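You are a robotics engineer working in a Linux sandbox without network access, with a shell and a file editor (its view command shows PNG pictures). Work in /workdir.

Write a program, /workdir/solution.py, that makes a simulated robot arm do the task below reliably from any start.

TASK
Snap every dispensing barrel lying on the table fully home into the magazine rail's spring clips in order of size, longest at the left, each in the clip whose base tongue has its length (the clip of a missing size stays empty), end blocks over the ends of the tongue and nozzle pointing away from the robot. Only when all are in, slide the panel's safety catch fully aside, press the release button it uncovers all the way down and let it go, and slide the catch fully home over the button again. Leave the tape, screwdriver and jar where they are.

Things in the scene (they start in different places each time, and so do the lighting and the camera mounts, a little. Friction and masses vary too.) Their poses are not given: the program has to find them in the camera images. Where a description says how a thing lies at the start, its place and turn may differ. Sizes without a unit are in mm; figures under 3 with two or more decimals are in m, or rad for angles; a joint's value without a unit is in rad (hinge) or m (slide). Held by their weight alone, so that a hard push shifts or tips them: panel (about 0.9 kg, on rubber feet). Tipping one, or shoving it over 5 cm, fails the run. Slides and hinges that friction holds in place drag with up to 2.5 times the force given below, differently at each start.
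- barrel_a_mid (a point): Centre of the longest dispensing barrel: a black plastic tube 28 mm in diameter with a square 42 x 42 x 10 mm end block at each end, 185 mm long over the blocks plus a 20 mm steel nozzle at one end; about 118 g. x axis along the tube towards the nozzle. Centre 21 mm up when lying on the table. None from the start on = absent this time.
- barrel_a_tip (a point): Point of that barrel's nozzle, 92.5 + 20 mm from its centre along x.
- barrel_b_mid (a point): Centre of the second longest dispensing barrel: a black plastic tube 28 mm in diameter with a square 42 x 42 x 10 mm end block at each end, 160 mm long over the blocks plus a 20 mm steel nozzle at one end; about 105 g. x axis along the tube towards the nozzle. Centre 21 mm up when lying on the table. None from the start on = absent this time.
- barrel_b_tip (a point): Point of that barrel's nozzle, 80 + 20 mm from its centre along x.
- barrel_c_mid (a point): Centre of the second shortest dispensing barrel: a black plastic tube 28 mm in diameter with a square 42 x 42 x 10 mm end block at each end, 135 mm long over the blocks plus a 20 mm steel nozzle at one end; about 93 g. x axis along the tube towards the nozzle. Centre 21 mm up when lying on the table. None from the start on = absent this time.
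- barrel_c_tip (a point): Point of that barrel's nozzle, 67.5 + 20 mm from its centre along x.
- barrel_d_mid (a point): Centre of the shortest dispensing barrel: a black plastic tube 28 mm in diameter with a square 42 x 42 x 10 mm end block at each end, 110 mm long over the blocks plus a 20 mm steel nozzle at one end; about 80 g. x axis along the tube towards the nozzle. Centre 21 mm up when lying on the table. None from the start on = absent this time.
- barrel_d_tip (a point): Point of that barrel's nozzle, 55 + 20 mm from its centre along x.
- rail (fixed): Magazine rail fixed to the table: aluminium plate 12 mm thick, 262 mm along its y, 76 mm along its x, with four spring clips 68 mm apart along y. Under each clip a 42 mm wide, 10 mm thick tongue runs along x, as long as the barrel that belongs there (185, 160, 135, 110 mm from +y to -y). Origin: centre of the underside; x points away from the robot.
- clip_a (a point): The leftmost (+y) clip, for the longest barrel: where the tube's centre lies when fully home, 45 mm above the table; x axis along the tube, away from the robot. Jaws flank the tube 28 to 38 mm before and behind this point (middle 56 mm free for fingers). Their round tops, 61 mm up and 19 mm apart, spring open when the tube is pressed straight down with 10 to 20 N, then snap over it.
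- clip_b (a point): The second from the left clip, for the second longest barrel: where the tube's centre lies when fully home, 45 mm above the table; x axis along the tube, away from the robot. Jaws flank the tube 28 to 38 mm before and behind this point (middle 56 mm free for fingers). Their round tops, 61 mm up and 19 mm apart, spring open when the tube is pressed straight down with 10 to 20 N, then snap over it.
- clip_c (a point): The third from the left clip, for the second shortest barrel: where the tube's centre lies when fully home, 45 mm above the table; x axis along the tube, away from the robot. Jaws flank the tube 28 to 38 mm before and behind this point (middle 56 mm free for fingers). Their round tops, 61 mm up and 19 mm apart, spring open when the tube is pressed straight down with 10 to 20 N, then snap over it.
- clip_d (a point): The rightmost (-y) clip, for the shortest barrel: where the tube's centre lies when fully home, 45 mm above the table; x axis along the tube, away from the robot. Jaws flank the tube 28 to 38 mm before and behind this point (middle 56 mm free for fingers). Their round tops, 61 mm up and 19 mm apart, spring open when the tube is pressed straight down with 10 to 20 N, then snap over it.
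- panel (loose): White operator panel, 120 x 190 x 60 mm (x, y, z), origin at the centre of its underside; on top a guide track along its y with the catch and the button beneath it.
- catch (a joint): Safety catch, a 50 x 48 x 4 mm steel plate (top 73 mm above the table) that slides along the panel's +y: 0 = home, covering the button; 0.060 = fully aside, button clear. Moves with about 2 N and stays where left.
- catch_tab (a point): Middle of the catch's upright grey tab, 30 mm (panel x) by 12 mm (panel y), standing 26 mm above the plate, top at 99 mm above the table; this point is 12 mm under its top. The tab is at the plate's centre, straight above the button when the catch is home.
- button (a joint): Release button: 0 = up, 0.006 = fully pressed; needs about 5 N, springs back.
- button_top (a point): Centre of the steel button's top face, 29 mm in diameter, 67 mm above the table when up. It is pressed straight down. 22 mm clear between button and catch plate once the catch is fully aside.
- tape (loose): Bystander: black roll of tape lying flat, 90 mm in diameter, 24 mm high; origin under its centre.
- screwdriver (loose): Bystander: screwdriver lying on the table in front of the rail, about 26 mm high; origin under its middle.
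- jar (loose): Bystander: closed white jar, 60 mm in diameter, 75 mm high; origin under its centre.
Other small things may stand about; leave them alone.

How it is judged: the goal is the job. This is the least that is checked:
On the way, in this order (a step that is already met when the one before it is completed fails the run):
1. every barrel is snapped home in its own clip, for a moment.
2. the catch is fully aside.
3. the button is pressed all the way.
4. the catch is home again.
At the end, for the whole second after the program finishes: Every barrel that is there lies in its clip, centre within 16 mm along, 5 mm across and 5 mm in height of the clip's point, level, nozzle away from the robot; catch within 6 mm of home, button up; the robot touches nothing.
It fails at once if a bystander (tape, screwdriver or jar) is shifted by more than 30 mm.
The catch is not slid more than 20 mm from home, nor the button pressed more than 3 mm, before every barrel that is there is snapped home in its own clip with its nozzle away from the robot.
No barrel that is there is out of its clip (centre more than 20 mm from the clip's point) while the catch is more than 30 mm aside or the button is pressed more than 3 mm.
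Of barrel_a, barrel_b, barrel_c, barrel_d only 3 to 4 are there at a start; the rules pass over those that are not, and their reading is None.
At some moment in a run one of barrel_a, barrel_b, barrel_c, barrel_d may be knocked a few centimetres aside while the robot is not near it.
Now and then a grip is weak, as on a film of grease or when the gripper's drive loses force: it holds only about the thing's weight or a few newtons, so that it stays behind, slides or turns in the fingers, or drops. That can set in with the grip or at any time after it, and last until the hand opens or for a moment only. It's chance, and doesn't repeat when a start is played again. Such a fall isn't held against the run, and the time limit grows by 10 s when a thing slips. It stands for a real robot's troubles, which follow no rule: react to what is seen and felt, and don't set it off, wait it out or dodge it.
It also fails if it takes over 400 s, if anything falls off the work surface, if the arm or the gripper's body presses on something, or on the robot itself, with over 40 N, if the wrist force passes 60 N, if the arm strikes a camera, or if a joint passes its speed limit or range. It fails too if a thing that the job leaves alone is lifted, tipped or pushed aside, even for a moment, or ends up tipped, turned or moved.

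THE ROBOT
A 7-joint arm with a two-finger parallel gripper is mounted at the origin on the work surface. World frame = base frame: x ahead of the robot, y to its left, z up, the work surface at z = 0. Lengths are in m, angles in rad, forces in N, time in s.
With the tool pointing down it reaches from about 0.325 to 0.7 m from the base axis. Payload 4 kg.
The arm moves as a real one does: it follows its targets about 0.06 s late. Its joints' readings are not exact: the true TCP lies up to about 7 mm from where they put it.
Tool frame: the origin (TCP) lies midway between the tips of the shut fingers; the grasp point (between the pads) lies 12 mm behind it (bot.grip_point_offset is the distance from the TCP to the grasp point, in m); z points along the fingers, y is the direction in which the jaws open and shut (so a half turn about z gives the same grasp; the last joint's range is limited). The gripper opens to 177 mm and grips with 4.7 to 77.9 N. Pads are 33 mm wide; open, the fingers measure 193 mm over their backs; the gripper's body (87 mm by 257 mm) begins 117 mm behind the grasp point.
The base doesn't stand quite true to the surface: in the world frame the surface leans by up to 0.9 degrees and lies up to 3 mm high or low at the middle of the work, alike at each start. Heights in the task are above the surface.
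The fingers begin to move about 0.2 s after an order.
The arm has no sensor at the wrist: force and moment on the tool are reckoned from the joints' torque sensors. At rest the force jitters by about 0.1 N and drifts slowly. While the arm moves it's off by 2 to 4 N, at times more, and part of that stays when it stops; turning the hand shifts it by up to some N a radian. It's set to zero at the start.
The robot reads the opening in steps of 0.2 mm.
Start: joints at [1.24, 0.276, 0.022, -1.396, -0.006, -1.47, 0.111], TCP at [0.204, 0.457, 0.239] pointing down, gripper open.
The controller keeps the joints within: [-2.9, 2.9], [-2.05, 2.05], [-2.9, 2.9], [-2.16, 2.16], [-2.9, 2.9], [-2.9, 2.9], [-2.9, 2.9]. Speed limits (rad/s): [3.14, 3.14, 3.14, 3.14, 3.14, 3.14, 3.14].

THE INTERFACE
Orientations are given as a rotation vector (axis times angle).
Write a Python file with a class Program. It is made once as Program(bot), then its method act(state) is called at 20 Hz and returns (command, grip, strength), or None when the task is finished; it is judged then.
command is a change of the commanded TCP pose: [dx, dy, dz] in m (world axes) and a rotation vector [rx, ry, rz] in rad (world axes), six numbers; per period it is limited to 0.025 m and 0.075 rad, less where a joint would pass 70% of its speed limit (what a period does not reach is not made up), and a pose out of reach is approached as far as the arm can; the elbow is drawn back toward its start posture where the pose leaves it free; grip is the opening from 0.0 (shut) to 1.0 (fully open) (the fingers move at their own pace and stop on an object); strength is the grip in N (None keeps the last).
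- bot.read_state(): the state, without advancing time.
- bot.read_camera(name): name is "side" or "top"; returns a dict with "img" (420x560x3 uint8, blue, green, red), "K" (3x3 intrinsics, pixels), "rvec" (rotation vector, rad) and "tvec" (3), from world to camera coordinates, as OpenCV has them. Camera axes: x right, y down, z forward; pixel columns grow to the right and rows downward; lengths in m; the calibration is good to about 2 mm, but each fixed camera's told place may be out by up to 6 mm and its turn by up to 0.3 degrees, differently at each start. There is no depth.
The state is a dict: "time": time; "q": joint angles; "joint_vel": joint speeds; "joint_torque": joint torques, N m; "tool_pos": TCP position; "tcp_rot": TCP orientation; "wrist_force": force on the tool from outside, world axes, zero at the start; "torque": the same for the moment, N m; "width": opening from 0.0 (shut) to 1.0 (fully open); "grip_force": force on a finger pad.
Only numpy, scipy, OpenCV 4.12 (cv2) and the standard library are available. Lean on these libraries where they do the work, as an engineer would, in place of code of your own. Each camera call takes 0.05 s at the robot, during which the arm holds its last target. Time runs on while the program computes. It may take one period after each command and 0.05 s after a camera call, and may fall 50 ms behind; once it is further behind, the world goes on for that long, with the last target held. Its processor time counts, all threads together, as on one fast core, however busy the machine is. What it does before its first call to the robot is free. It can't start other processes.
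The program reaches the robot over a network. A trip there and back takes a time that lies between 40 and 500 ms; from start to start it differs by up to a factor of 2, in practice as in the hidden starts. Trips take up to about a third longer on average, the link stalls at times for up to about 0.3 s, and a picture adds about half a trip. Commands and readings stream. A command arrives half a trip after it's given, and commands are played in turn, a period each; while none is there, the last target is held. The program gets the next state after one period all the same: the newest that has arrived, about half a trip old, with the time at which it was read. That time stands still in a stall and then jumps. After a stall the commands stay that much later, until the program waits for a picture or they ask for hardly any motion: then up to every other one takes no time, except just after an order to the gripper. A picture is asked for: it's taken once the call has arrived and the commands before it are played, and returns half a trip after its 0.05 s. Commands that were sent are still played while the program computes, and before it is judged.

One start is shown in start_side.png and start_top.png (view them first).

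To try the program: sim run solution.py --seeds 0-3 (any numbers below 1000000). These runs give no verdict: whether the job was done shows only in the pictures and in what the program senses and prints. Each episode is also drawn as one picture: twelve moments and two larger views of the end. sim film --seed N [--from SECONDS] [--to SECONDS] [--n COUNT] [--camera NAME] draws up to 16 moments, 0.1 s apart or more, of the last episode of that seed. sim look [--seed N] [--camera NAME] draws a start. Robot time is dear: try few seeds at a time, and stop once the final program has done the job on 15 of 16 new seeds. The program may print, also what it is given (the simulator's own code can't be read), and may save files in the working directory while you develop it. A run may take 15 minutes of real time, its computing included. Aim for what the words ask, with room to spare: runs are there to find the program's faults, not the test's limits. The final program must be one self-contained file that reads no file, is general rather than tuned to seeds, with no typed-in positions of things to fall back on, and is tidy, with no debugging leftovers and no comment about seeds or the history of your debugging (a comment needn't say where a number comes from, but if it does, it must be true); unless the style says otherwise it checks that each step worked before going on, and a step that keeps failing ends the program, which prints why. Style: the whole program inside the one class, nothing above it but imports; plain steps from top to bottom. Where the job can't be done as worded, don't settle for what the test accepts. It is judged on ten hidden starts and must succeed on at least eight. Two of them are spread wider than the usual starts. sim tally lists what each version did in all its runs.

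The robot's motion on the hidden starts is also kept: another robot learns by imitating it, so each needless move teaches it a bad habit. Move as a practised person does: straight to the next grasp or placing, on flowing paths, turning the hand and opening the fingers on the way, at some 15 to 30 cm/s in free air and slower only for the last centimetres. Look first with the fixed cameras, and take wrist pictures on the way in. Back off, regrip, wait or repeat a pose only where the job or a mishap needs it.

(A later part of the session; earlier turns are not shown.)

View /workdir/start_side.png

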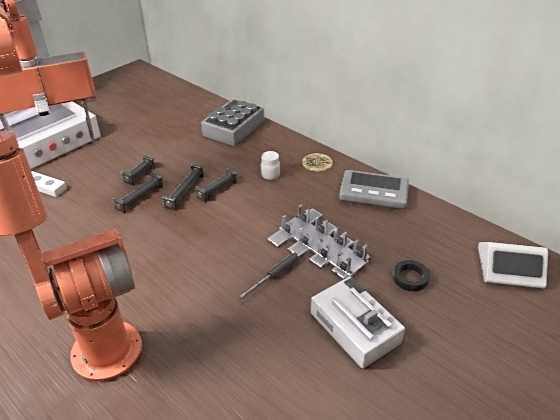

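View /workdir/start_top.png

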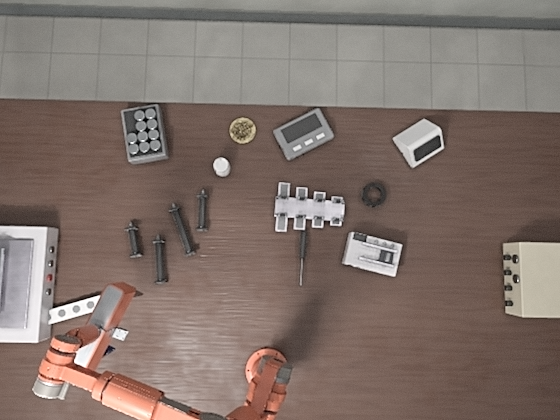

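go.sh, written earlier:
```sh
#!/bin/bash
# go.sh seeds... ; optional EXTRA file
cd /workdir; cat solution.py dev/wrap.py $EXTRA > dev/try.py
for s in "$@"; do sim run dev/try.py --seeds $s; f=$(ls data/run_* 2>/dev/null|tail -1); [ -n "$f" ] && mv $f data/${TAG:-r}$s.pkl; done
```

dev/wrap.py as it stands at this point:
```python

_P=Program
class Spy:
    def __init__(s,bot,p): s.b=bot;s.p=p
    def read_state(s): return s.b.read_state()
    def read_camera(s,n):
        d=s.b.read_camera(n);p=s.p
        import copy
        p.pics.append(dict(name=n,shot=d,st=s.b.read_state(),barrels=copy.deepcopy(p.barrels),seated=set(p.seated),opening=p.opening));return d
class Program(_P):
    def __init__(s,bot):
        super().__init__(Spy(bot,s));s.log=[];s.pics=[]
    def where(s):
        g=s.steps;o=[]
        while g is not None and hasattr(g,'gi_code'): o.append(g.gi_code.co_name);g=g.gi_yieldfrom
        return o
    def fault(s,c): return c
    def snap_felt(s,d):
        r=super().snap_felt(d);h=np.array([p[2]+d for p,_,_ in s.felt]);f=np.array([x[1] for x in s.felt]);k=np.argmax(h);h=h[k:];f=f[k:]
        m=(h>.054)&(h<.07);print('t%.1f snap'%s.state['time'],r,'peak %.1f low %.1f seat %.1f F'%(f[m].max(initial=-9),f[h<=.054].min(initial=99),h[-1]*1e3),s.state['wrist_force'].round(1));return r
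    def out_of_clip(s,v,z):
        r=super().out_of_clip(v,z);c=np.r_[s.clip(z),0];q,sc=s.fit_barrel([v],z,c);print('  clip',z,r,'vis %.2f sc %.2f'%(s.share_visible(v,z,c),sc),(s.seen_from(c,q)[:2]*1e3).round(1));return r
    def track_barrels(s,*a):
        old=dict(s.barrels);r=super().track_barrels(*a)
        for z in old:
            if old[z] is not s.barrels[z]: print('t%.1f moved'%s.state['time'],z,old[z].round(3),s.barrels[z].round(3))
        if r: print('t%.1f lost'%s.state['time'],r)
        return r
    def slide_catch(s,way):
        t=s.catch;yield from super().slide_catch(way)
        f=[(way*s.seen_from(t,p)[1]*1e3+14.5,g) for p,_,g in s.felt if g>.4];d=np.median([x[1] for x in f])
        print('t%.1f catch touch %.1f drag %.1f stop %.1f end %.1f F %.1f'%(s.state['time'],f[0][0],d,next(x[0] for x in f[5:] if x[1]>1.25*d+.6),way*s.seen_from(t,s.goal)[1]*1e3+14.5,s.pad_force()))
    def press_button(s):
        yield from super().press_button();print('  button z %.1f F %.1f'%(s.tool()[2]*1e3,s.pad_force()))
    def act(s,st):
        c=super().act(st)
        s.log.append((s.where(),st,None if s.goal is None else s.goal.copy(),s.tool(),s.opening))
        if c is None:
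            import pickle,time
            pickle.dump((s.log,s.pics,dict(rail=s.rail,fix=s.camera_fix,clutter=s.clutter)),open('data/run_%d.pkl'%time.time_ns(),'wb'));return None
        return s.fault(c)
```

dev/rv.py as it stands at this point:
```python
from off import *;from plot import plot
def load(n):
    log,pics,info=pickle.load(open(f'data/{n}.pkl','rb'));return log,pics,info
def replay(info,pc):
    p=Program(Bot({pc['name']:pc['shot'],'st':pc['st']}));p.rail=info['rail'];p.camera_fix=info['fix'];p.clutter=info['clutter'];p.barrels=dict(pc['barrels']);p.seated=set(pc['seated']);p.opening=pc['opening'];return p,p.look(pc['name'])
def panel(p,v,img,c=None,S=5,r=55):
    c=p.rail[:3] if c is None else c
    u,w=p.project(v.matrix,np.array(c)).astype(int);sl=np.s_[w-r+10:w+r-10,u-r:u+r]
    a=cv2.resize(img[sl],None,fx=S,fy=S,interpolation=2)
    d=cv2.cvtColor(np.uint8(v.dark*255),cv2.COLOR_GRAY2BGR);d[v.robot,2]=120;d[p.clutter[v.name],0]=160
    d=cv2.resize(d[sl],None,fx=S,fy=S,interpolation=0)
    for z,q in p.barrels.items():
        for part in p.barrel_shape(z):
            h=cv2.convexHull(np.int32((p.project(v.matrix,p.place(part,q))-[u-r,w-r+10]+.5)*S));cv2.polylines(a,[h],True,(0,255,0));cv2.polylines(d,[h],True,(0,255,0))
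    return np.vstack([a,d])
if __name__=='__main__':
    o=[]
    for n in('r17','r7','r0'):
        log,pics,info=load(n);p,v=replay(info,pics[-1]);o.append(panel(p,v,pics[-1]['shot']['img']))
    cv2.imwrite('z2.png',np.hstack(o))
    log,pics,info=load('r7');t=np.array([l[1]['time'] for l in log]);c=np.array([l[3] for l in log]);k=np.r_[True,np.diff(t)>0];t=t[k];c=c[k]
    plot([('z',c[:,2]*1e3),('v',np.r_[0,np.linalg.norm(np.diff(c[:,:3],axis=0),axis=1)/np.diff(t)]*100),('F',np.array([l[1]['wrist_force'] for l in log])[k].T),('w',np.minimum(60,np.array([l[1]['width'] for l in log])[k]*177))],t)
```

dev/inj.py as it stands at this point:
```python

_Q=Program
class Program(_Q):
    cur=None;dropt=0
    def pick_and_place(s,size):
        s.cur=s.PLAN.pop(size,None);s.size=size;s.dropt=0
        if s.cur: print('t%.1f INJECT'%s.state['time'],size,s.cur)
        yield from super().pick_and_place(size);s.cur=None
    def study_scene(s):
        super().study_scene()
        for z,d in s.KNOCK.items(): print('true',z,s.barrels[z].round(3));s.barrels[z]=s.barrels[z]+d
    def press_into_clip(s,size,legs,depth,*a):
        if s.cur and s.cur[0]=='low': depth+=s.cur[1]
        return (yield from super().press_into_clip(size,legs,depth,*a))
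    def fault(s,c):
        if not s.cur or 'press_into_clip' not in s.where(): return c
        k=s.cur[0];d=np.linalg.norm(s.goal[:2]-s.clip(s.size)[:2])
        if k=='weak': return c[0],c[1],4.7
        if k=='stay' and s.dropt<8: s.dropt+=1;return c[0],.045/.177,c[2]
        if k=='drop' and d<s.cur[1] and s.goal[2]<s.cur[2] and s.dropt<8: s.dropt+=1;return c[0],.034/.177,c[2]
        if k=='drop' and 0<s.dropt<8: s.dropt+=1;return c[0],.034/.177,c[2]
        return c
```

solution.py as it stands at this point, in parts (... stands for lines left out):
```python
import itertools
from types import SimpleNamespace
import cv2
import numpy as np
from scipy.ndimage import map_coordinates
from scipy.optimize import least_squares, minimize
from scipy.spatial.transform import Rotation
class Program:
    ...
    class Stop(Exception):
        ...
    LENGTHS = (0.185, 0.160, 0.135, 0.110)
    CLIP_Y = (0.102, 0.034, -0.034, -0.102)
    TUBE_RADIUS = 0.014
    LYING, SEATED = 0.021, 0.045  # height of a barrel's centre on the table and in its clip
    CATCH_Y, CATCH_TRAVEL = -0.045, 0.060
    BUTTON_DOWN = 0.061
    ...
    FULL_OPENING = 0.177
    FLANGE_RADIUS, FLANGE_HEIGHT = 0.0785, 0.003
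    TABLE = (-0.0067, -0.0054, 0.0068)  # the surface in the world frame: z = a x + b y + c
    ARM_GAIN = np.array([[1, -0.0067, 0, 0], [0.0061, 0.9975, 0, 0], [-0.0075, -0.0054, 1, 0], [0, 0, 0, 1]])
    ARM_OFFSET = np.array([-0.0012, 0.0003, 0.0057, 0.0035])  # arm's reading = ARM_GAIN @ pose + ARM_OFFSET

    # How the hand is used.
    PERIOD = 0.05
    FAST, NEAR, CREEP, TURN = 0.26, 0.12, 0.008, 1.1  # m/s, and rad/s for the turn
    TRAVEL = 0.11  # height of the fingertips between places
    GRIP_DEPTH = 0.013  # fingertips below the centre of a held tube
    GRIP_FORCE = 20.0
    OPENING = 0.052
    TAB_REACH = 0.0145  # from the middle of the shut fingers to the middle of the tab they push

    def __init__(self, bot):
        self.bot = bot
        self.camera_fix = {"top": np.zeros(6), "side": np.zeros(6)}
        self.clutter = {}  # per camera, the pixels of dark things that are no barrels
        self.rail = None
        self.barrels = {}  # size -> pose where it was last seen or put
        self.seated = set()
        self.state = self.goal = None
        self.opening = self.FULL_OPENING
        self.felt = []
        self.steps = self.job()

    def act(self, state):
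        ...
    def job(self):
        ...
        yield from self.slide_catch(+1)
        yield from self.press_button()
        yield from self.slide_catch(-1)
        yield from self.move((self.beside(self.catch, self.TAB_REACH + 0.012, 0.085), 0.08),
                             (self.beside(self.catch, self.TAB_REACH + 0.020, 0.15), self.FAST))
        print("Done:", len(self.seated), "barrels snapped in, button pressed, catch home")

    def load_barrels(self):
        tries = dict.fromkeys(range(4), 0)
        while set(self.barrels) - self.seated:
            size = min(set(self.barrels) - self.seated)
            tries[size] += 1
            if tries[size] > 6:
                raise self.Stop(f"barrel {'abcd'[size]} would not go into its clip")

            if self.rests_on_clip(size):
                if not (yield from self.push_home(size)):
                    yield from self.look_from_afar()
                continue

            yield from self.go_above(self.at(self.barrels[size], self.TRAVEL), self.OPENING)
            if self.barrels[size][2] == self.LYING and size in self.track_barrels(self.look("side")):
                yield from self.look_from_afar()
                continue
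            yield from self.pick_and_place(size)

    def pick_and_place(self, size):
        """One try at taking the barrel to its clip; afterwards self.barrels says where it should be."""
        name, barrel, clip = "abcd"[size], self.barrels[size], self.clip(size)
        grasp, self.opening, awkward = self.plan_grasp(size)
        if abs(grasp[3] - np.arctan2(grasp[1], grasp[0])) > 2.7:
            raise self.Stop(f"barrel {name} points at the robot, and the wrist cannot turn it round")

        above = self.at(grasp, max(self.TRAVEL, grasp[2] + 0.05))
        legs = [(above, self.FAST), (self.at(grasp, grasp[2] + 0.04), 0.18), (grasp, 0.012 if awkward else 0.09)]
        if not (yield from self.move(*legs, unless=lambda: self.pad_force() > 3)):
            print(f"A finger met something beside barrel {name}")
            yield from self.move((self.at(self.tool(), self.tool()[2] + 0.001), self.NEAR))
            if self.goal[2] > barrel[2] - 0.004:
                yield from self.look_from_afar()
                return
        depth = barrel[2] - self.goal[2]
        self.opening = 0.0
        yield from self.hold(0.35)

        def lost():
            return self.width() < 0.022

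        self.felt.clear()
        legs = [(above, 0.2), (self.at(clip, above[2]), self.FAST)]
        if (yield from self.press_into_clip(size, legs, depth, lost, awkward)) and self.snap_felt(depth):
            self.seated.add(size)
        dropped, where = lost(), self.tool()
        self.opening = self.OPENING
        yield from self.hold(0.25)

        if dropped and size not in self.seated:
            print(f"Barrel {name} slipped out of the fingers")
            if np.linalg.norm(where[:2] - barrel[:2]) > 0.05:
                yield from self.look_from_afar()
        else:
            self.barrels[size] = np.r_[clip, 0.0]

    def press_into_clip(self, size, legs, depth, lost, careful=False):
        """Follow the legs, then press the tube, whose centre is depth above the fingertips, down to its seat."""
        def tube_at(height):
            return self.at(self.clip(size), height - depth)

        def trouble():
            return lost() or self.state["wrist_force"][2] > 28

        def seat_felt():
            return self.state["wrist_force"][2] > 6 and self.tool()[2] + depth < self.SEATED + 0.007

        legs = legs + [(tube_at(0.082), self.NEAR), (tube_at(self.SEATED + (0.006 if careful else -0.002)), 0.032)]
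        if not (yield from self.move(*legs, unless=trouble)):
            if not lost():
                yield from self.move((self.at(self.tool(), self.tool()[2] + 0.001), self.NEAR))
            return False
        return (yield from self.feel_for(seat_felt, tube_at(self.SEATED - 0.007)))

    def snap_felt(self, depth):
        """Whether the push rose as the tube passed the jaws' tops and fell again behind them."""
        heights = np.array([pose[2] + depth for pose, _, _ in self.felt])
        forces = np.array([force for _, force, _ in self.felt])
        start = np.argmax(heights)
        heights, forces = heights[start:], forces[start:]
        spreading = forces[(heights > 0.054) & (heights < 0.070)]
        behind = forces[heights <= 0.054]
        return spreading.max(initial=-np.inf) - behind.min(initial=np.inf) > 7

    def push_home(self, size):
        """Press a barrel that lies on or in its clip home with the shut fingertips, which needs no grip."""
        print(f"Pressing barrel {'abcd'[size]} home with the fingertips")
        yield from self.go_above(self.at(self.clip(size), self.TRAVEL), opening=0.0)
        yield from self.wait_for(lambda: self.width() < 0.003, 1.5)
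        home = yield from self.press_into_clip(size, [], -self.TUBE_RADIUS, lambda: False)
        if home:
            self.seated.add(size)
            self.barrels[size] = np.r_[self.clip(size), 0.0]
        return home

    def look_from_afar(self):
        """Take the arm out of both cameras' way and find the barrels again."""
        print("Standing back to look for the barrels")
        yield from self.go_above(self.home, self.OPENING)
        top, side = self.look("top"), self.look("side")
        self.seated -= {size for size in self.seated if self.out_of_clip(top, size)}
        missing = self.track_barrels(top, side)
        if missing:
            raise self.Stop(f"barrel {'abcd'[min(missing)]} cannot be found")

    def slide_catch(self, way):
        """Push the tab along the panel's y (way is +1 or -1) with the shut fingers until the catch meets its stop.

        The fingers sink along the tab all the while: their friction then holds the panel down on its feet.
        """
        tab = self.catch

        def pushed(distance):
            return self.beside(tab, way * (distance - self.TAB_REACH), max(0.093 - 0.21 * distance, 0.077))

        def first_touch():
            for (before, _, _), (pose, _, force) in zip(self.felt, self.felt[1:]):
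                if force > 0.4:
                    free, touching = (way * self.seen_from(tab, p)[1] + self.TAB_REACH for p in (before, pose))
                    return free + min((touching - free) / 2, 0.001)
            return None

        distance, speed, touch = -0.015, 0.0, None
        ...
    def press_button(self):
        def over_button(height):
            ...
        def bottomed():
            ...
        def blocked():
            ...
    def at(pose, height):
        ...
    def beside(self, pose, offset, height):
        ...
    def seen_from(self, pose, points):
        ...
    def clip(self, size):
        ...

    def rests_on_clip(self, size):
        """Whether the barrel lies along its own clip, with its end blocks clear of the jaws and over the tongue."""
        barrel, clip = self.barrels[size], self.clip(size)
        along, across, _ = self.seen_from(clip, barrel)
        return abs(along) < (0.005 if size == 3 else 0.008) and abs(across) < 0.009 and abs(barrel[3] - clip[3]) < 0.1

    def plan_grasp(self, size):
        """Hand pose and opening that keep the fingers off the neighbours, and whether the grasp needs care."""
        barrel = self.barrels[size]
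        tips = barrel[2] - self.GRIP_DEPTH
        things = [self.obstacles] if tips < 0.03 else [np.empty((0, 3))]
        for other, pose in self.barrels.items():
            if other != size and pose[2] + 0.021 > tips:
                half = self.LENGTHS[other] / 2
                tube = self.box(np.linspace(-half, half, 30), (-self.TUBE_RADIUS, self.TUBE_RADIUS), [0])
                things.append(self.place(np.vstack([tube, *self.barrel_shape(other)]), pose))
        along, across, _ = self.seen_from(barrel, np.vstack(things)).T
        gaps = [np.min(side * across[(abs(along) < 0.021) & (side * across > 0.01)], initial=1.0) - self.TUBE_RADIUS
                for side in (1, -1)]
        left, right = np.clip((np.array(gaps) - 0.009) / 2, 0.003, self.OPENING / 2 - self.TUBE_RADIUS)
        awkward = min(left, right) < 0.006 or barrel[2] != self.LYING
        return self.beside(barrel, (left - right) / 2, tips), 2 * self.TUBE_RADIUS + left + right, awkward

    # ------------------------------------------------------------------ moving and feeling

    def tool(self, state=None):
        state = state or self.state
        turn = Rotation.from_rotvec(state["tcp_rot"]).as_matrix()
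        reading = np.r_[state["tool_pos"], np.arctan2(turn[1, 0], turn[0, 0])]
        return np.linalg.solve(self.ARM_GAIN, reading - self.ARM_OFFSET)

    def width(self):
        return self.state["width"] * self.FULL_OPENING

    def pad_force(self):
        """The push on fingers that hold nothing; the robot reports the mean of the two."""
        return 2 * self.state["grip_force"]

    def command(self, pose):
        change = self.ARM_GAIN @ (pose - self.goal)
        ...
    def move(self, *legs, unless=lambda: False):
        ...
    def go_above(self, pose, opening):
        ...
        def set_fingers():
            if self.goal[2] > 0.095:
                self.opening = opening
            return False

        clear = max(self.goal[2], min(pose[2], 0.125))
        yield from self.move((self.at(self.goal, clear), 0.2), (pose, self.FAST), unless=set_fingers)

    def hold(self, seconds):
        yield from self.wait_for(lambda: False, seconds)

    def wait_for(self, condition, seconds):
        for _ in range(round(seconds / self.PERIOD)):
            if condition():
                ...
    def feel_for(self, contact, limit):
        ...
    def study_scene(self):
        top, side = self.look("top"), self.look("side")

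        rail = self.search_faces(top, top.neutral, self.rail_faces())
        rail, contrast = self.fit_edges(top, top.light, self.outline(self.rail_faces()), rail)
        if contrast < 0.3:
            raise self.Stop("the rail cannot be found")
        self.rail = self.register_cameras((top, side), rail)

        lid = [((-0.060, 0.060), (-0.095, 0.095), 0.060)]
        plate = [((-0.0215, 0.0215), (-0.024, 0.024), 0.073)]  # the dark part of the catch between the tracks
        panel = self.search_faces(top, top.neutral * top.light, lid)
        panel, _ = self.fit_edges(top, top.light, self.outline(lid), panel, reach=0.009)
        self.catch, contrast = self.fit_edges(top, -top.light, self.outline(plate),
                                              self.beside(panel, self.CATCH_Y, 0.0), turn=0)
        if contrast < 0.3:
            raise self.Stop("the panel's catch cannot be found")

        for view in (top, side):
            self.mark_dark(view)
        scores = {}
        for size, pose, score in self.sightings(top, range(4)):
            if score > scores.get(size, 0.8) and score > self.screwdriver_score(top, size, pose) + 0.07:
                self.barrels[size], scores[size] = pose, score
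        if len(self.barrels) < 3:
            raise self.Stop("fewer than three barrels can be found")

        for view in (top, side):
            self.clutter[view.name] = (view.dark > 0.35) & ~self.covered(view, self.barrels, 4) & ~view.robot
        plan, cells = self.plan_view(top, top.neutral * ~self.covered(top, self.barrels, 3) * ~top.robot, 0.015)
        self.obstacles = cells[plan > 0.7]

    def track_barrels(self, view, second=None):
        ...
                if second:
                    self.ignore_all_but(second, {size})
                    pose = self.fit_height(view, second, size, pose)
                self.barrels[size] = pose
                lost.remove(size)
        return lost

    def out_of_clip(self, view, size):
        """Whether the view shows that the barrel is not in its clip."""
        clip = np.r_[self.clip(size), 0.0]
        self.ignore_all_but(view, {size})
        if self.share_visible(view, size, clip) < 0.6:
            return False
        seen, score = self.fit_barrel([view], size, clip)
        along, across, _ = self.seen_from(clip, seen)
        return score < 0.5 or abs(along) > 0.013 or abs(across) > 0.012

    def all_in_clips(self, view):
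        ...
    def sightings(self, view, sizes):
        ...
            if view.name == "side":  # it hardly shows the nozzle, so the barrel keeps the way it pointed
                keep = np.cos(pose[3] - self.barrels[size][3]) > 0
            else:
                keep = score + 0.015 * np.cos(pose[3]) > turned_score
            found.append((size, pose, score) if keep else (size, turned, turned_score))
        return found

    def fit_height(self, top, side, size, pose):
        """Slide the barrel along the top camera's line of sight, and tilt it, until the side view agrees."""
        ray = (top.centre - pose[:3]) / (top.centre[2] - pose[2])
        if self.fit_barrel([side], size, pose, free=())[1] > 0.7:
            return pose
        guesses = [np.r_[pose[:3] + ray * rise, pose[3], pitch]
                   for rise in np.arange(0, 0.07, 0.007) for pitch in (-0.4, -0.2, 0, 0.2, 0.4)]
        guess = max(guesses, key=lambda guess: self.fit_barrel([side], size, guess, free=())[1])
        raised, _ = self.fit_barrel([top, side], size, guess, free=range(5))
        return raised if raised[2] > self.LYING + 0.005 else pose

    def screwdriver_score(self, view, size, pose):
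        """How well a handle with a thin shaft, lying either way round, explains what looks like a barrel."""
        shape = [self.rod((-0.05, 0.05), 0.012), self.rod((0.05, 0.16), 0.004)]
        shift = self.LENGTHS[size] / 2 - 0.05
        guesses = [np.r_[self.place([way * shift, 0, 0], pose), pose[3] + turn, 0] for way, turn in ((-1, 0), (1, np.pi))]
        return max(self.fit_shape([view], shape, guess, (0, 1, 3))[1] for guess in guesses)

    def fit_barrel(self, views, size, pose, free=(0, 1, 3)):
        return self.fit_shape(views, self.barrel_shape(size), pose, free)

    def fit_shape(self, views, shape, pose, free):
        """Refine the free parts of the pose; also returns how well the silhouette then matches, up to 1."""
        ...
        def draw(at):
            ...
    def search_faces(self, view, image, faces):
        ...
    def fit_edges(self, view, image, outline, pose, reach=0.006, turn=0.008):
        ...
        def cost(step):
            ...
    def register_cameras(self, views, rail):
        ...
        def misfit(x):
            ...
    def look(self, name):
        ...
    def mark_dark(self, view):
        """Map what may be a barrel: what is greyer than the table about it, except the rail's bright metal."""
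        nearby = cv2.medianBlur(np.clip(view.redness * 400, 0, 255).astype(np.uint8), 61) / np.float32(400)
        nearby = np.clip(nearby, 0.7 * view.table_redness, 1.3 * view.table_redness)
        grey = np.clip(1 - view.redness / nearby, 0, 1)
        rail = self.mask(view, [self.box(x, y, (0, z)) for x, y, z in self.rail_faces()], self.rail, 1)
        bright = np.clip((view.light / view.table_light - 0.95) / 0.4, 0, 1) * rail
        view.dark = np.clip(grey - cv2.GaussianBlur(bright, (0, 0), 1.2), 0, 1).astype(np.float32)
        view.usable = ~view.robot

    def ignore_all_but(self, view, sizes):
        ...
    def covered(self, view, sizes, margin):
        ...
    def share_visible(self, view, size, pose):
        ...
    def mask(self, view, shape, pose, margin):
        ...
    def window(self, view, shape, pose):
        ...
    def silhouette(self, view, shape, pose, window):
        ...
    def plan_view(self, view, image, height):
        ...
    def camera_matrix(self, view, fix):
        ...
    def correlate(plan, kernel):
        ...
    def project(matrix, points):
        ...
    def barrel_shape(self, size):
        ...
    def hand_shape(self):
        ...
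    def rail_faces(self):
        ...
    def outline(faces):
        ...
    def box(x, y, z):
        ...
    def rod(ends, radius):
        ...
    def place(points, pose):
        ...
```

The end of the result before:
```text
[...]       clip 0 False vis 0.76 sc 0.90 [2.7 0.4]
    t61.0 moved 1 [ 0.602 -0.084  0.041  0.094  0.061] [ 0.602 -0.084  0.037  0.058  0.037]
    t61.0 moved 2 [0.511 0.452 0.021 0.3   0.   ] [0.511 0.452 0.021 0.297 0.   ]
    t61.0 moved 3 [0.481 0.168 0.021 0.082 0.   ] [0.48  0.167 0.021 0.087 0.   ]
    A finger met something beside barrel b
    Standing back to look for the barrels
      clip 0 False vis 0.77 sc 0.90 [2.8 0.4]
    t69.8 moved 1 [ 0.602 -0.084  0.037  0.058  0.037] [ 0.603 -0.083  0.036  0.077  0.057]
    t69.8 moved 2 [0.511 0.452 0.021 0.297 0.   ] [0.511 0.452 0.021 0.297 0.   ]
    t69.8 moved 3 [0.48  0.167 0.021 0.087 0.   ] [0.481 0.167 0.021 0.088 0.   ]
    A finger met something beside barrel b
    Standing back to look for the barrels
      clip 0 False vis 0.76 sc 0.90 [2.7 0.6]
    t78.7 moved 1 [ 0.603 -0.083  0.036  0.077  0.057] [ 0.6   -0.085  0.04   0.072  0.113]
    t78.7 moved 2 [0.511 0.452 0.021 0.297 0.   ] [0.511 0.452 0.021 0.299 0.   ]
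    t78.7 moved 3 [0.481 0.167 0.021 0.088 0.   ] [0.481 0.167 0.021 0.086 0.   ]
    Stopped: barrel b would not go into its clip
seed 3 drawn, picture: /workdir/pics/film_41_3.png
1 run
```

```bash
cd /workdir; cat > dev/o.py <<'E'
from rv import *
def show(items,name='z2.png'):
    o=[]
    for n,k in items:
        log,pics,info=load(n);tops=[i for i in range(2,len(pics)-1) if pics[i]['name']=='top' and pics[i+1]['name']=='side'];i=tops[k]
        (p,T),(_,S)=replay(info,pics[i]),replay(info,pics[i+1]);p.track_barrels(T,S)
        o.append(np.hstack([panel(p,T,pics[i]['shot']['img'],S=4)[:360],panel(p,S,pics[i+1]['shot']['img'],S=4).reshape(2,360,440,3).transpose(1,0,2,3).reshape(360,880,3),cv2.resize(pics[i+1]['shot']['img'][tuple(slice(int(c)-r,int(c)+r) for c,r in zip(p.project(S.matrix,p.rail[:3])[::-1],(45,55)))],None,fx=4,fy=4,interpolation=2)]))
    cv2.imwrite(name,np.vstack(o))
if __name__=='__main__':
    show([('a5',0),('b3',0),('b3',1),('b3',2)])
    log,pics,info=load('a5');t=np.array([l[1]['time'] for l in log]);c=np.array([l[3] for l in log])
    plot([('z',c[:,2]*1e3),('F',np.array([l[1]['wrist_force'] for l in log]).T),('w',np.minimum(60,np.array([l[1]['width'] for l in log])*177)),('g',np.array([l[1]['grip_force'] for l in log]))],t)
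E
python3 dev/o.py
```

View /workdir/z2.png

View /workdir/z1.png

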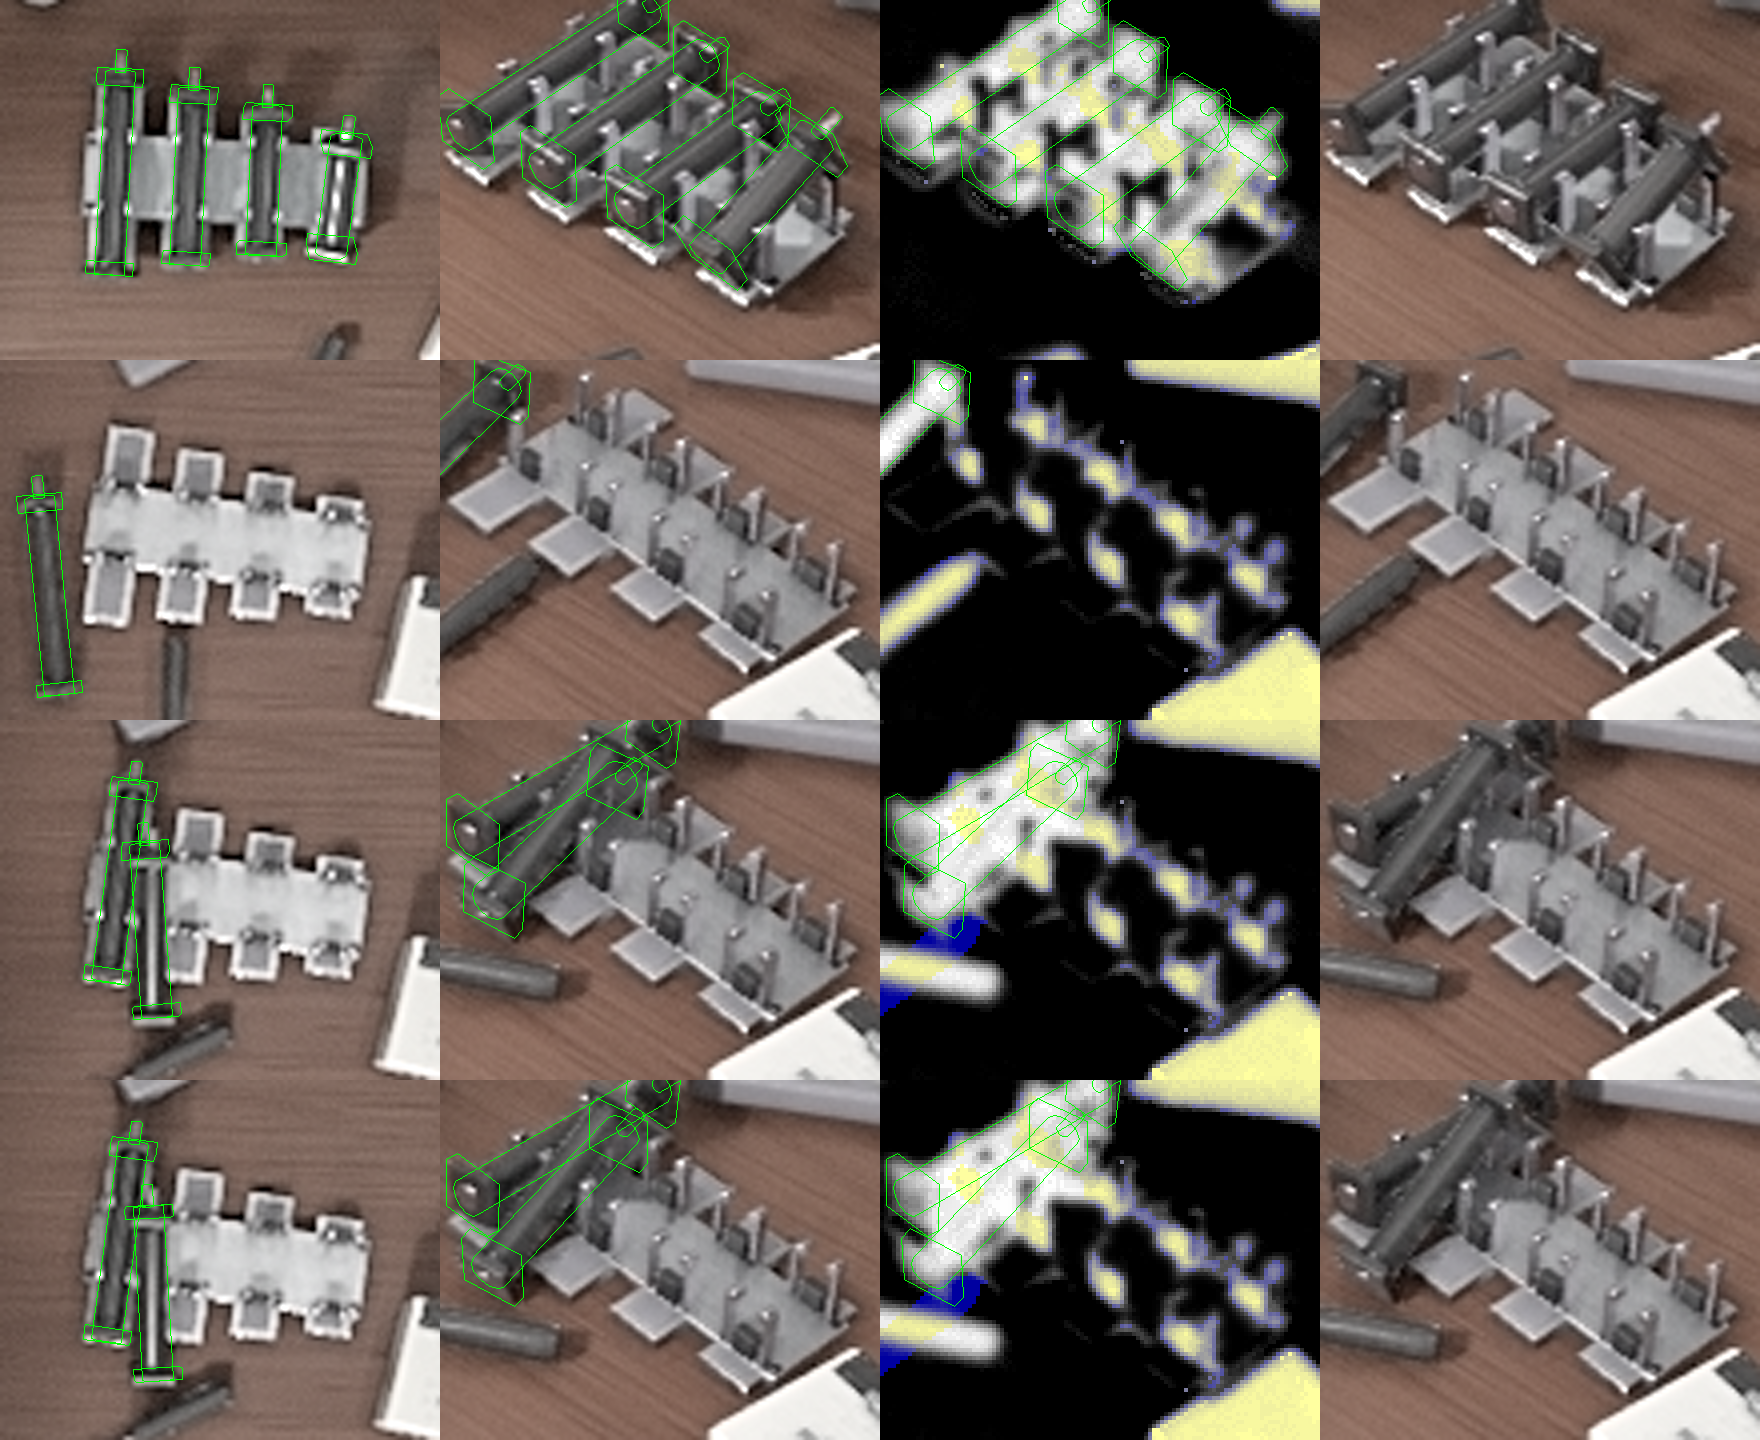

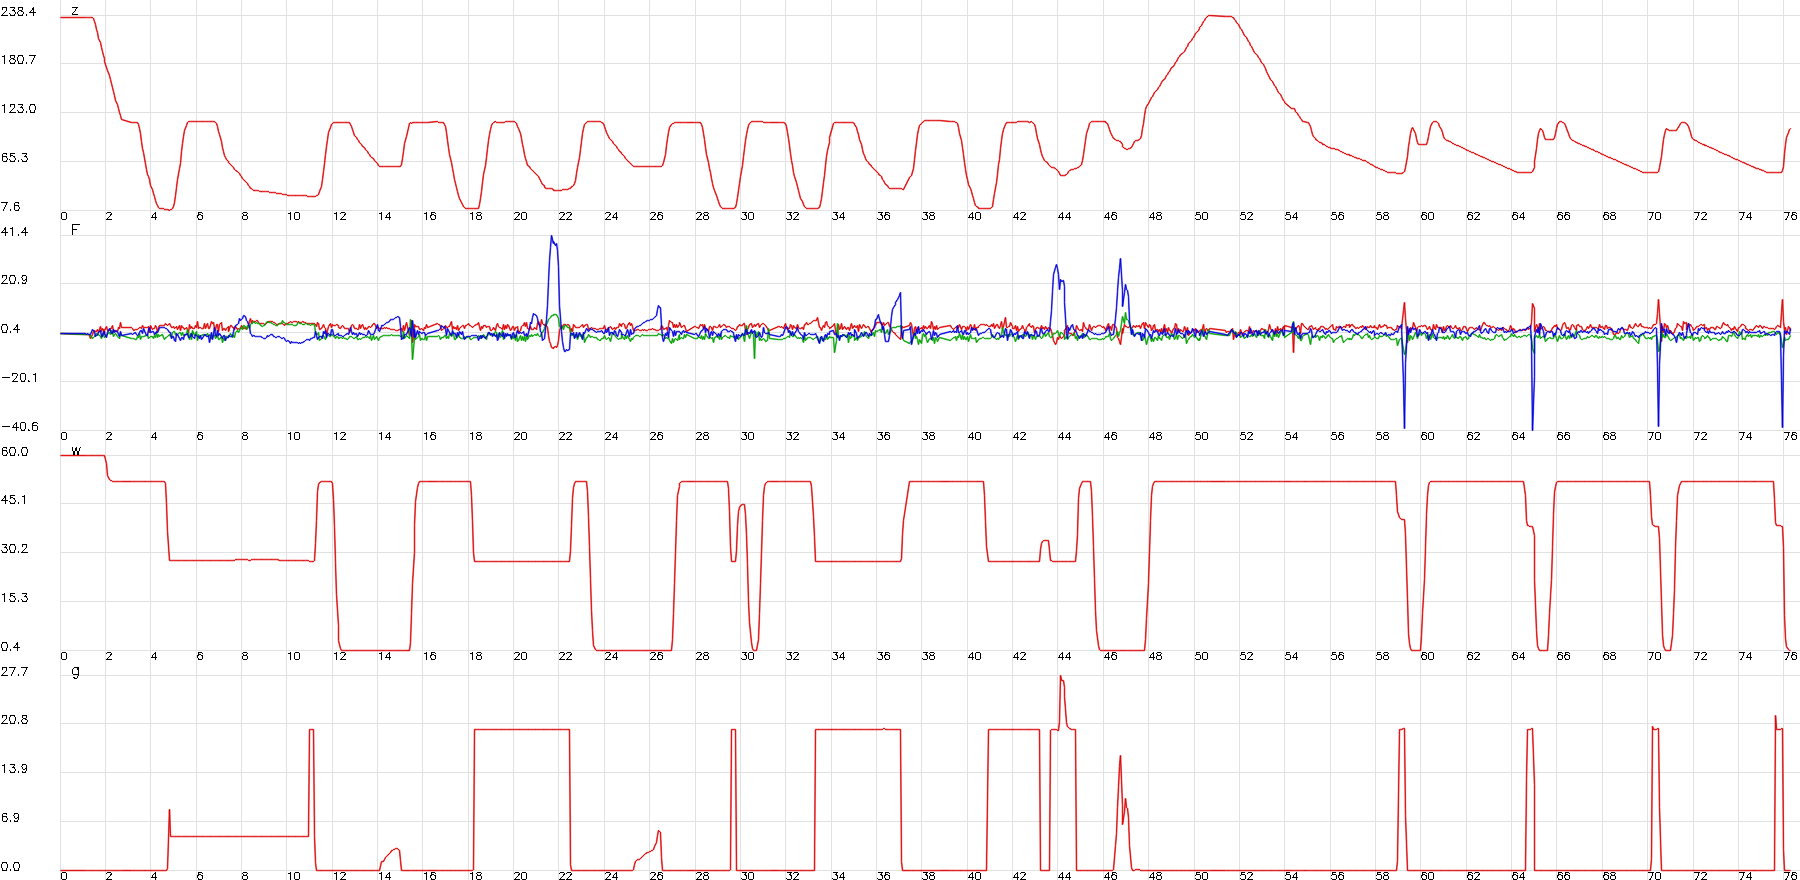

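```bash
cd /workdir; python3 - <<'E'
s=open('solution.py').read()
def R(a,b):
    global s
    assert s.count(a)==1,a
    s=s.replace(a,b)
def B(a,b,new):
    global s
    i=s.index(a);j=s.index(b,i);s=s[:i]+new+s[j:]
B("    def load_barrels(","    def snap_felt(",'''    def load_barrels(self):
        """Shortest first, so that no barrel is carried over the ones already in."""
        tries = dict.fromkeys(range(4), 0)
        pushed_in_vain = set()
        while self.loose():
            size = max(self.loose())
            tries[size] += 1
            if tries[size] > 8:
                raise self.Stop(f"barrel {'abcd'[size]} would not go into its clip")

            if self.barrels[size][2] == self.LYING:
                as_planned = yield from self.pick_and_place(size)
            elif self.rests_on_clip(size) and size not in pushed_in_vain:
                as_planned = yield from self.push_home(size)
                pushed_in_vain.add(size)
            else:
                as_planned = yield from self.lay_on_table(size)
                pushed_in_vain.discard(size)
            if not as_planned:
                yield from self.look_from_afar()

    def pick_and_place(self, size):
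        """One try at taking a barrel from the table to its clip; False if it is then unclear where the barrel is."""
        yield from self.go_above(self.at(self.barrels[size], self.TRAVEL), self.OPENING)
        unseen = size in self.track_barrels(self.look("side"))
        if unseen and not self.just_looked:
            return False
        self.just_looked = False

        grasp, self.opening, tight = self.plan_grasp(size)
        above = self.at(grasp, self.TRAVEL)
        yield from self.lower_fingers((above, self.FAST), (self.at(grasp, 0.046), 0.18),
                                      (grasp, self.CREEP if tight else 0.09))
        depth = self.LYING - self.goal[2]
        if depth < 0.004:
            return False
        self.opening = 0.0
        yield from self.hold(0.35)

        self.felt.clear()
        legs = [(above, 0.2), (self.at(self.clip(size), self.TRAVEL), self.FAST)]
        if (yield from self.press_into_clip(size, legs, depth, 0.032, self.dropped)) and self.snap_felt(depth):
            self.seated.add(size)
        dropped, jammed = self.dropped(), max(force for _, force, _ in self.felt) > self.JAM_FORCE
        self.opening = self.OPENING
        yield from self.hold(0.25)

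        if dropped and size not in self.seated:
            print(f"Barrel {'abcd'[size]} slipped out of the fingers")
            return np.linalg.norm(self.goal[:2] - grasp[:2]) < 0.08
        self.barrels[size] = np.r_[self.clip(size), 0.0]
        return size in self.seated or not jammed

    def lower_fingers(self, *legs):
        """Bring the open fingers down; if one meets something, stop there and ease off."""
        if not (yield from self.move(*legs, unless=lambda: self.pad_force() > 3)):
            print("A finger met something on its way down")
            yield from self.ease_off()

    def press_into_clip(self, size, legs, depth, speed, lost=lambda: False):
        """Follow the legs, then press the tube, whose centre is depth above the fingertips, down to its seat."""
        def tube_at(height):
            return self.at(self.clip(size), height - depth)

        def jammed():
            return self.state["wrist_force"][2] > self.JAM_FORCE

        def seat_felt():
            return self.state["wrist_force"][2] > 6 and self.tool()[2] + depth < self.SEATED + 0.005

        legs = legs + [(tube_at(0.082), self.NEAR), (tube_at(self.SEATED - 0.002), speed)]
        if (yield from self.move(*legs, unless=lambda: lost() or jammed())):
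            return (yield from self.feel_for(seat_felt, tube_at(self.SEATED - 0.006)))
        if jammed():
            yield from self.ease_off()
        return False

''')
B("    def push_home(","    def look_from_afar(",'''    def push_home(self, size):
        """Press a barrel that lies on or in its clip home with the shut fingertips, which needs no grip."""
        print(f"Pressing barrel {'abcd'[size]} home with the fingertips")
        yield from self.go_above(self.at(self.clip(size), self.TRAVEL), opening=0.0)
        yield from self.wait_for(lambda: self.width() < 0.003, 1.5)
        if (yield from self.press_into_clip(size, [], -self.TUBE_RADIUS, self.CREEP)):
            self.seated.add(size)
            self.barrels[size] = np.r_[self.clip(size), 0.0]
        return size in self.seated

    def lay_on_table(self, size):
        """Lift a barrel off whatever it fell on and lay it where it first lay, to be gripped properly there."""
        print(f"Laying barrel {'abcd'[size]} back on the table")
        grasp, offset, centre = self.plan_rescue(size)
        above = self.at(grasp, 0.15)
        yield from self.go_above(above, self.OPENING)
        yield from self.lower_fingers((self.at(grasp, max(centre + 0.022, 0.07)), self.NEAR), (grasp, self.CREEP))
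        depth = np.clip(centre - self.goal[2], 0.0, self.GRIP_DEPTH)
        self.opening = 0.0
        yield from self.hold(1.2)

        held = abs(self.width() - 2 * self.TUBE_RADIUS) < 0.005
        if held:
            spot = self.first_seen[size]
            down = np.r_[self.place([offset, 0, 0], spot)[:2], self.LYING - depth, spot[3]]
            held = yield from self.move((above, 0.08), (self.at(down, 0.15), self.FAST), (self.at(down, 0.06), self.NEAR),
                                        (down, 0.03), unless=self.dropped)
            if held:
                self.barrels[size] = spot
        self.opening = self.OPENING
        yield from self.hold(0.5)
        return held

''')
R('''        missing = self.track_barrels(top, side)
''','''        self.just_looked = True
        missing = self.track_barrels(top, side)
''')
B("    def plan_grasp(","    # ------------------------------------------------------------------ moving",'''    def loose(self):
        return set(self.barrels) - self.seated

    def things_around(self, size, pose):
        """Points on top of everything but this barrel, as (along, across, height) for the barrel at that pose."""
        points = [self.obstacles]
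        for y in self.CLIP_Y:
            jaws = self.box((-0.038, -0.028, 0.028, 0.038), y + np.array([-0.02, -0.01, 0.01, 0.02]), [0.065])
            points.append(self.place(jaws, self.rail))
        for other in set(self.barrels) - {size}:
            half, radius = self.LENGTHS[other] / 2, self.TUBE_RADIUS
            tube = self.box(np.linspace(-half, half, 30), (-radius, 0, radius), [radius])
            points.append(self.place(np.vstack([tube, *self.barrel_shape(other)]), self.barrels[other]))
        return self.seen_from(self.at(pose, 0.0), np.vstack(points)).T

    def plan_grasp(self, size):
        """Hand pose and opening that keep the fingers off the barrel's neighbours, and whether that is tight."""
        barrel = self.barrels[size]
        self.check_turn(size)
        along, across, _ = self.things_around(size, barrel)
        gaps = [np.min(side * across[(abs(along) < 0.021) & (side * across > 0.01)], initial=1.0) - self.TUBE_RADIUS
                for side in (1, -1)]
        left, right = np.clip((np.array(gaps) - 0.009) / 2, 0.003, self.OPENING / 2 - self.TUBE_RADIUS)
        grasp = self.beside(barrel, (left - right) / 2, self.LYING - self.GRIP_DEPTH)
        return grasp, 2 * self.TUBE_RADIUS + left + right, min(left, right) < 0.006

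    def plan_rescue(self, size):
        """The place along a raised barrel where the fingers get deepest: hand pose, offset and the tube's height."""
        barrel = self.barrels[size]
        self.check_turn(size)
        along, across, height = self.things_around(size, barrel)
        reach = self.LENGTHS[size] / 2 - 0.03
        options = []
        for offset in np.arange(-reach, reach + 0.001, 0.0025):
            point = self.place([offset, 0, 0], barrel)
            under = (abs(along - offset * np.cos(barrel[4])) < 0.022) & (abs(across) < self.OPENING / 2 + 0.012)
            tips = max(point[2] - 0.02, np.max(height[under], initial=0.003) + 0.003)
            tried = sum(np.linalg.norm(point[:2] - place) < 0.012 for place in self.rescues_tried)
            merit = min(point[2] - tips, self.GRIP_DEPTH) - 0.08 * abs(offset) - 0.008 * tried
            options.append((merit, np.r_[point[:2], tips, barrel[3]], offset, point[2]))
        _, grasp, offset, centre = max(options, key=lambda option: option[0])
        self.rescues_tried.append(grasp[:2])
        return grasp, offset, centre

    def check_turn(self, size):
        x, y, _, yaw, _ = self.barrels[size]
        if abs(yaw - np.arctan2(y, x)) > 2.7:
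            raise self.Stop(f"barrel {'abcd'[size]} points at the robot, and the wrist cannot turn it round")

''')
R('''    def pad_force(self):''','''    def dropped(self):
        return self.width() < 0.022

    def pad_force(self):''')
R('''    def hold(self, seconds):''','''    def ease_off(self):
        """Go back to just above where the hand was when it felt the push."""
        yield self.command(self.at(self.goal, self.tool()[2]))
        yield from self.move((self.at(self.goal, self.goal[2] + 0.001), self.NEAR))

    def hold(self, seconds):''')
R('''        self.rail = None
        self.barrels = {}  # size -> pose where it was last seen or put
        self.seated = set()
        self.state = self.goal = None
''','''        self.rail = self.catch = self.obstacles = None
        self.barrels = {}  # size -> pose where it was last seen or put
        self.first_seen = {}
        self.side_bias = {}  # size -> how far the side view's fit lies from the top view's
        self.seated = set()
        self.rescues_tried = []
        self.just_looked = False
        self.state = self.goal = self.home = None
''')
R("        self.felt = []\n","        self.felt = []  # (hand pose, upward force, pad force) for each period\n")
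R("    GRIP_FORCE = 20.0\n","    GRIP_FORCE = 20.0  # enough for the clips, yet a jammed barrel slides in the fingers before the wrist is overloaded\n    JAM_FORCE = 25.0\n")
R("0.26, 0.12, 0.008, 1.1","0.26, 0.12, 0.009, 1.1")
B("        plan, cells = self.plan_view(top, top.neutral * ~","    def out_of_clip(",'''        plan, cells = self.plan_view(top, top.grey * ~self.covered(top, self.barrels, 3) * ~top.robot, 0.012)
        self.obstacles = cells[plan > 0.65]
        self.first_seen = dict(self.barrels)
        for size, pose in self.barrels.items():
            self.ignore_all_but(side, {size})
            bias = self.fit_barrel([side], size, pose)[0] - pose
            self.side_bias[size] = bias * (np.linalg.norm(bias[:2]) < 0.012)

    def track_barrels(self, view, second=None):
        """Bring the loose barrels' poses up to date and return the sizes that were not found.

        The side view alone follows barrels on the table; the top view with the side view as second finds them anywhere.
        """
        lost = set()
        for size in self.loose():
            pose = self.barrels[size]
            self.ignore_all_but(view, {size})
            if not second and (pose[2] != self.LYING or self.share_visible(view, size, pose) < 0.5):
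                continue
            seen, score = self.fit_barrel([view], size, pose)
            shift = seen - pose - (0 if second else self.side_bias[size])
            stayed = np.linalg.norm(shift[:2]) < 0.006 and abs(shift[3]) < 0.08
            if pose[2] != self.LYING or not stayed or score < (0.88 if second else 0.62):
                lost.add(size)
            elif second:
                self.barrels[size] = seen
        if not lost:
            return lost

        self.ignore_all_but(view, lost)
        for size, pose, score in sorted(self.sightings(view, lost), key=lambda sighting: -sighting[2]):
            if size in lost and score > (0.45 if second else 0.76):
                self.barrels[size] = self.fit_height(view, second, size, pose) if second else pose - self.side_bias[size]
                lost.remove(size)
        return lost

''')
B("    def fit_height(","    def screwdriver_score(",'''    def fit_height(self, top, side, size, pose):
        """If something is under the barrel, raise and tilt it until both views agree."""
        along, across, _ = self.things_around(size, pose)
        if not np.any((abs(along) < self.LENGTHS[size] / 2) & (abs(across) < self.TUBE_RADIUS)):
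            return pose
        for view in (top, side):
            self.ignore_all_but(view, {size})
        ray = (top.centre - pose[:3]) / (top.centre[2] - pose[2])
        guesses = [np.r_[self.place([shift, 0, 0], pose) + ray * rise, pose[3], pitch]
                   for shift in (-0.015, 0, 0.015) for rise in np.arange(0, 0.07, 0.01)
                   for pitch in np.linspace(-0.6, 0.6, 7) if abs(pitch) * self.LENGTHS[size] / 2 < rise + 0.005]
        guesses.sort(key=lambda guess: -self.fit_barrel([top, side], size, guess, free=())[1])
        raised, _ = max((self.fit_barrel([top, side], size, guess, free=range(5)) for guess in guesses[:4]),
                        key=lambda fit: fit[1])
        raised[2] = max(raised[2], self.LYING + 0.002)
        return raised

''')
R('''        grey = np.clip(1 - view.redness / nearby, 0, 1)''','''        view.grey = np.clip(1 - view.redness / nearby, 0, 1)''')
R("np.clip(grey - cv2","np.clip(view.grey - cv2")
R('''                reached''','''                reached''') if 0 else None
open('solution.py','w').write(s)
w=open('dev/wrap.py').read()
w=w.replace("if old[z] is not s.barrels[z]:","if abs(old[z]-s.barrels[z])[:3].max()>.002:").replace("clutter=s.clutter)","clutter=s.clutter,obst=s.obstacles,bias=s.side_bias)")
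open('dev/wrap.py','w').write(w)
w=open('dev/rv.py').read()
w=w.replace("p.rail=info['rail'];","p.rail=info['rail'];p.obstacles=info.get('obst');p.side_bias=info.get('bias');")
open('dev/rv.py','w').write(w)
E
mk(){ cat dev/inj.py > dev/i_$1.py; echo "    PLAN=$2;KNOCK=$3" >> dev/i_$1.py; }
mk a "{3:('drop',.10,1),2:('drop',.06,1),1:('drop',.001,.095),0:('drop',.03,1)}" "{}"
mk b "{3:('drop',.17,1),2:('drop',.13,1),1:('drop',.08,1),0:('drop',.09,1)}" "{}"
sed -i 's/yield from super().pick_and_place(size);s.cur=None/r=yield from super().pick_and_place(size);s.cur=None;return r/' dev/inj.py dev/i_*.py
EXTRA=dev/i_a.py TAG=a dev/go.sh 5; EXTRA=dev/i_b.py TAG=b dev/go.sh 8
```

```text
seed 5: ran (100.88 s, 1.23 s of it while the program computed)
  peaks (forces smoothed over 0.04 s; joint_speed as a share of its limit): {'wrist_N': 57.08, 'joint_speed': 0.28}
  printed:
    t0.0 INJECT 3 ('drop', 0.1, 1)
    Barrel d slipped out of the fingers
    Standing back to look for the barrels
    t11.4 moved 3 [ 0.609  0.155  0.021 -0.229  0.   ] [ 0.561 -0.149  0.027  0.042 -0.134]
    Laying barrel d back on the table
    t30.8 moved 3 [ 0.609  0.155  0.021 -0.229  0.   ] [ 0.607  0.14   0.021 -0.236  0.   ]
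    t36.5 snap True peak 7.3 low -2.7 seat 46.6 F [3.2 1.9 6.4]
    t36.7 INJECT 2 ('drop', 0.06, 1)
    Standing back to look for the barrels
      clip 3 False vis 0.87 sc 0.93 [-1.2  0.1]
    t47.8 moved 2 [ 0.557 -0.112  0.045 -0.067  0.   ] [ 0.56  -0.112  0.045 -0.023  0.021]
    Pressing barrel c home with the fingertips
    t56.9 INJECT 1 ('drop', 0.001, 0.095)
    t64.6 snap True peak 7.9 low -2.4 seat 49.0 F [-2.7  5.7 22. ]
    t64.8 INJECT 0 ('drop', 0.03, 1)
    Standing back to look for the barrels
      clip 1 False vis 0.86 sc 0.90 [ 1.4 -0.9]
      clip 2 False vis 0.85 sc 0.92 [ 2.5 -0.2]
      clip 3 False vis 0.87 sc 0.92 [-1.1  0.1]
    t76.2 moved 0 [ 0.566  0.024  0.045 -0.067  0.   ] [ 0.559  0.022  0.046 -0.036 -0.068]
    Pressing barrel a home with the fingertips
      clip 0 False vis 0.89 sc 0.88 [-7.6 -3.6]
      clip 1 False vis 0.86 sc 0.89 [ 0.1 -1.4]
      clip 2 False vis 0.85 sc 0.92 [ 1.3 -0.2]
      clip 3 False vis 0.87 sc 0.92 [-1.9 -0.1]
    t90.5 catch touch 0.9 drag 1.9 stop 57.1 end 60.9 F 3.7
      button z 61.3 F 8.3
    t98.5 catch touch 3.6 drag 1.7 stop 63.7 end 69.1 F 3.2
    Done: 4 barrels snapped in, button pressed, catch home
seed 5 drawn, picture: /workdir/pics/film_42_5.png
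1 run
seed 8: ran (93.16 s, 1.82 s of it while the program computed)
  peaks (forces smoothed over 0.04 s; joint_speed as a share of its limit): {'wrist_N': 27.43, 'joint_speed': 0.18}
  printed:
    t0.0 INJECT 3 ('drop', 0.17, 1)
    Barrel d slipped out of the fingers
    Standing back to look for the barrels
    t11.3 moved 3 [0.412 0.322 0.021 0.153 0.   ] [ 0.49  -0.03   0.05  -0.219  0.539]
    Laying barrel d back on the table
    Standing back to look for the barrels
    t22.6 moved 3 [ 0.49  -0.03   0.05  -0.219  0.539] [ 0.491 -0.027  0.026 -0.006  0.035]
    Laying barrel d back on the table
    t42.1 moved 3 [0.412 0.322 0.021 0.153 0.   ] [0.407 0.314 0.021 0.17  0.   ]
    t48.6 snap True peak 8.5 low -4.6 seat 46.3 F [-5.3 10.5 11. ]
    t48.8 INJECT 2 ('drop', 0.13, 1)
    Barrel c slipped out of the fingers
    Standing back to look for the barrels
      clip 3 False vis 0.91 sc 0.92 [-0.5  0.6]
    t58.6 moved 2 [0.371 0.219 0.021 0.27  0.   ] [ 0.427  0.008  0.048 -0.119  0.403]
    Laying barrel c back on the table
    t81.4 snap True peak 7.2 low -5.0 seat 46.4 F [-2.8 10.2  6. ]
    t81.7 INJECT 1 ('drop', 0.08, 1)
    Barrel b slipped out of the fingers
    Standing back to look for the barrels
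      clip 2 True vis 0.90 sc 0.22 [ 2.1 17.1]
      clip 3 False vis 0.91 sc 0.92 [-0.5  0.6]
    t90.5 moved 1 [0.456 0.173 0.021 0.46  0.   ] [ 0.517 -0.029  0.028  0.1   -0.131]
    t90.5 lost {2}
    Stopped: barrel c cannot be found
seed 8 drawn, picture: /workdir/pics/film_43_8.png
1 run
```

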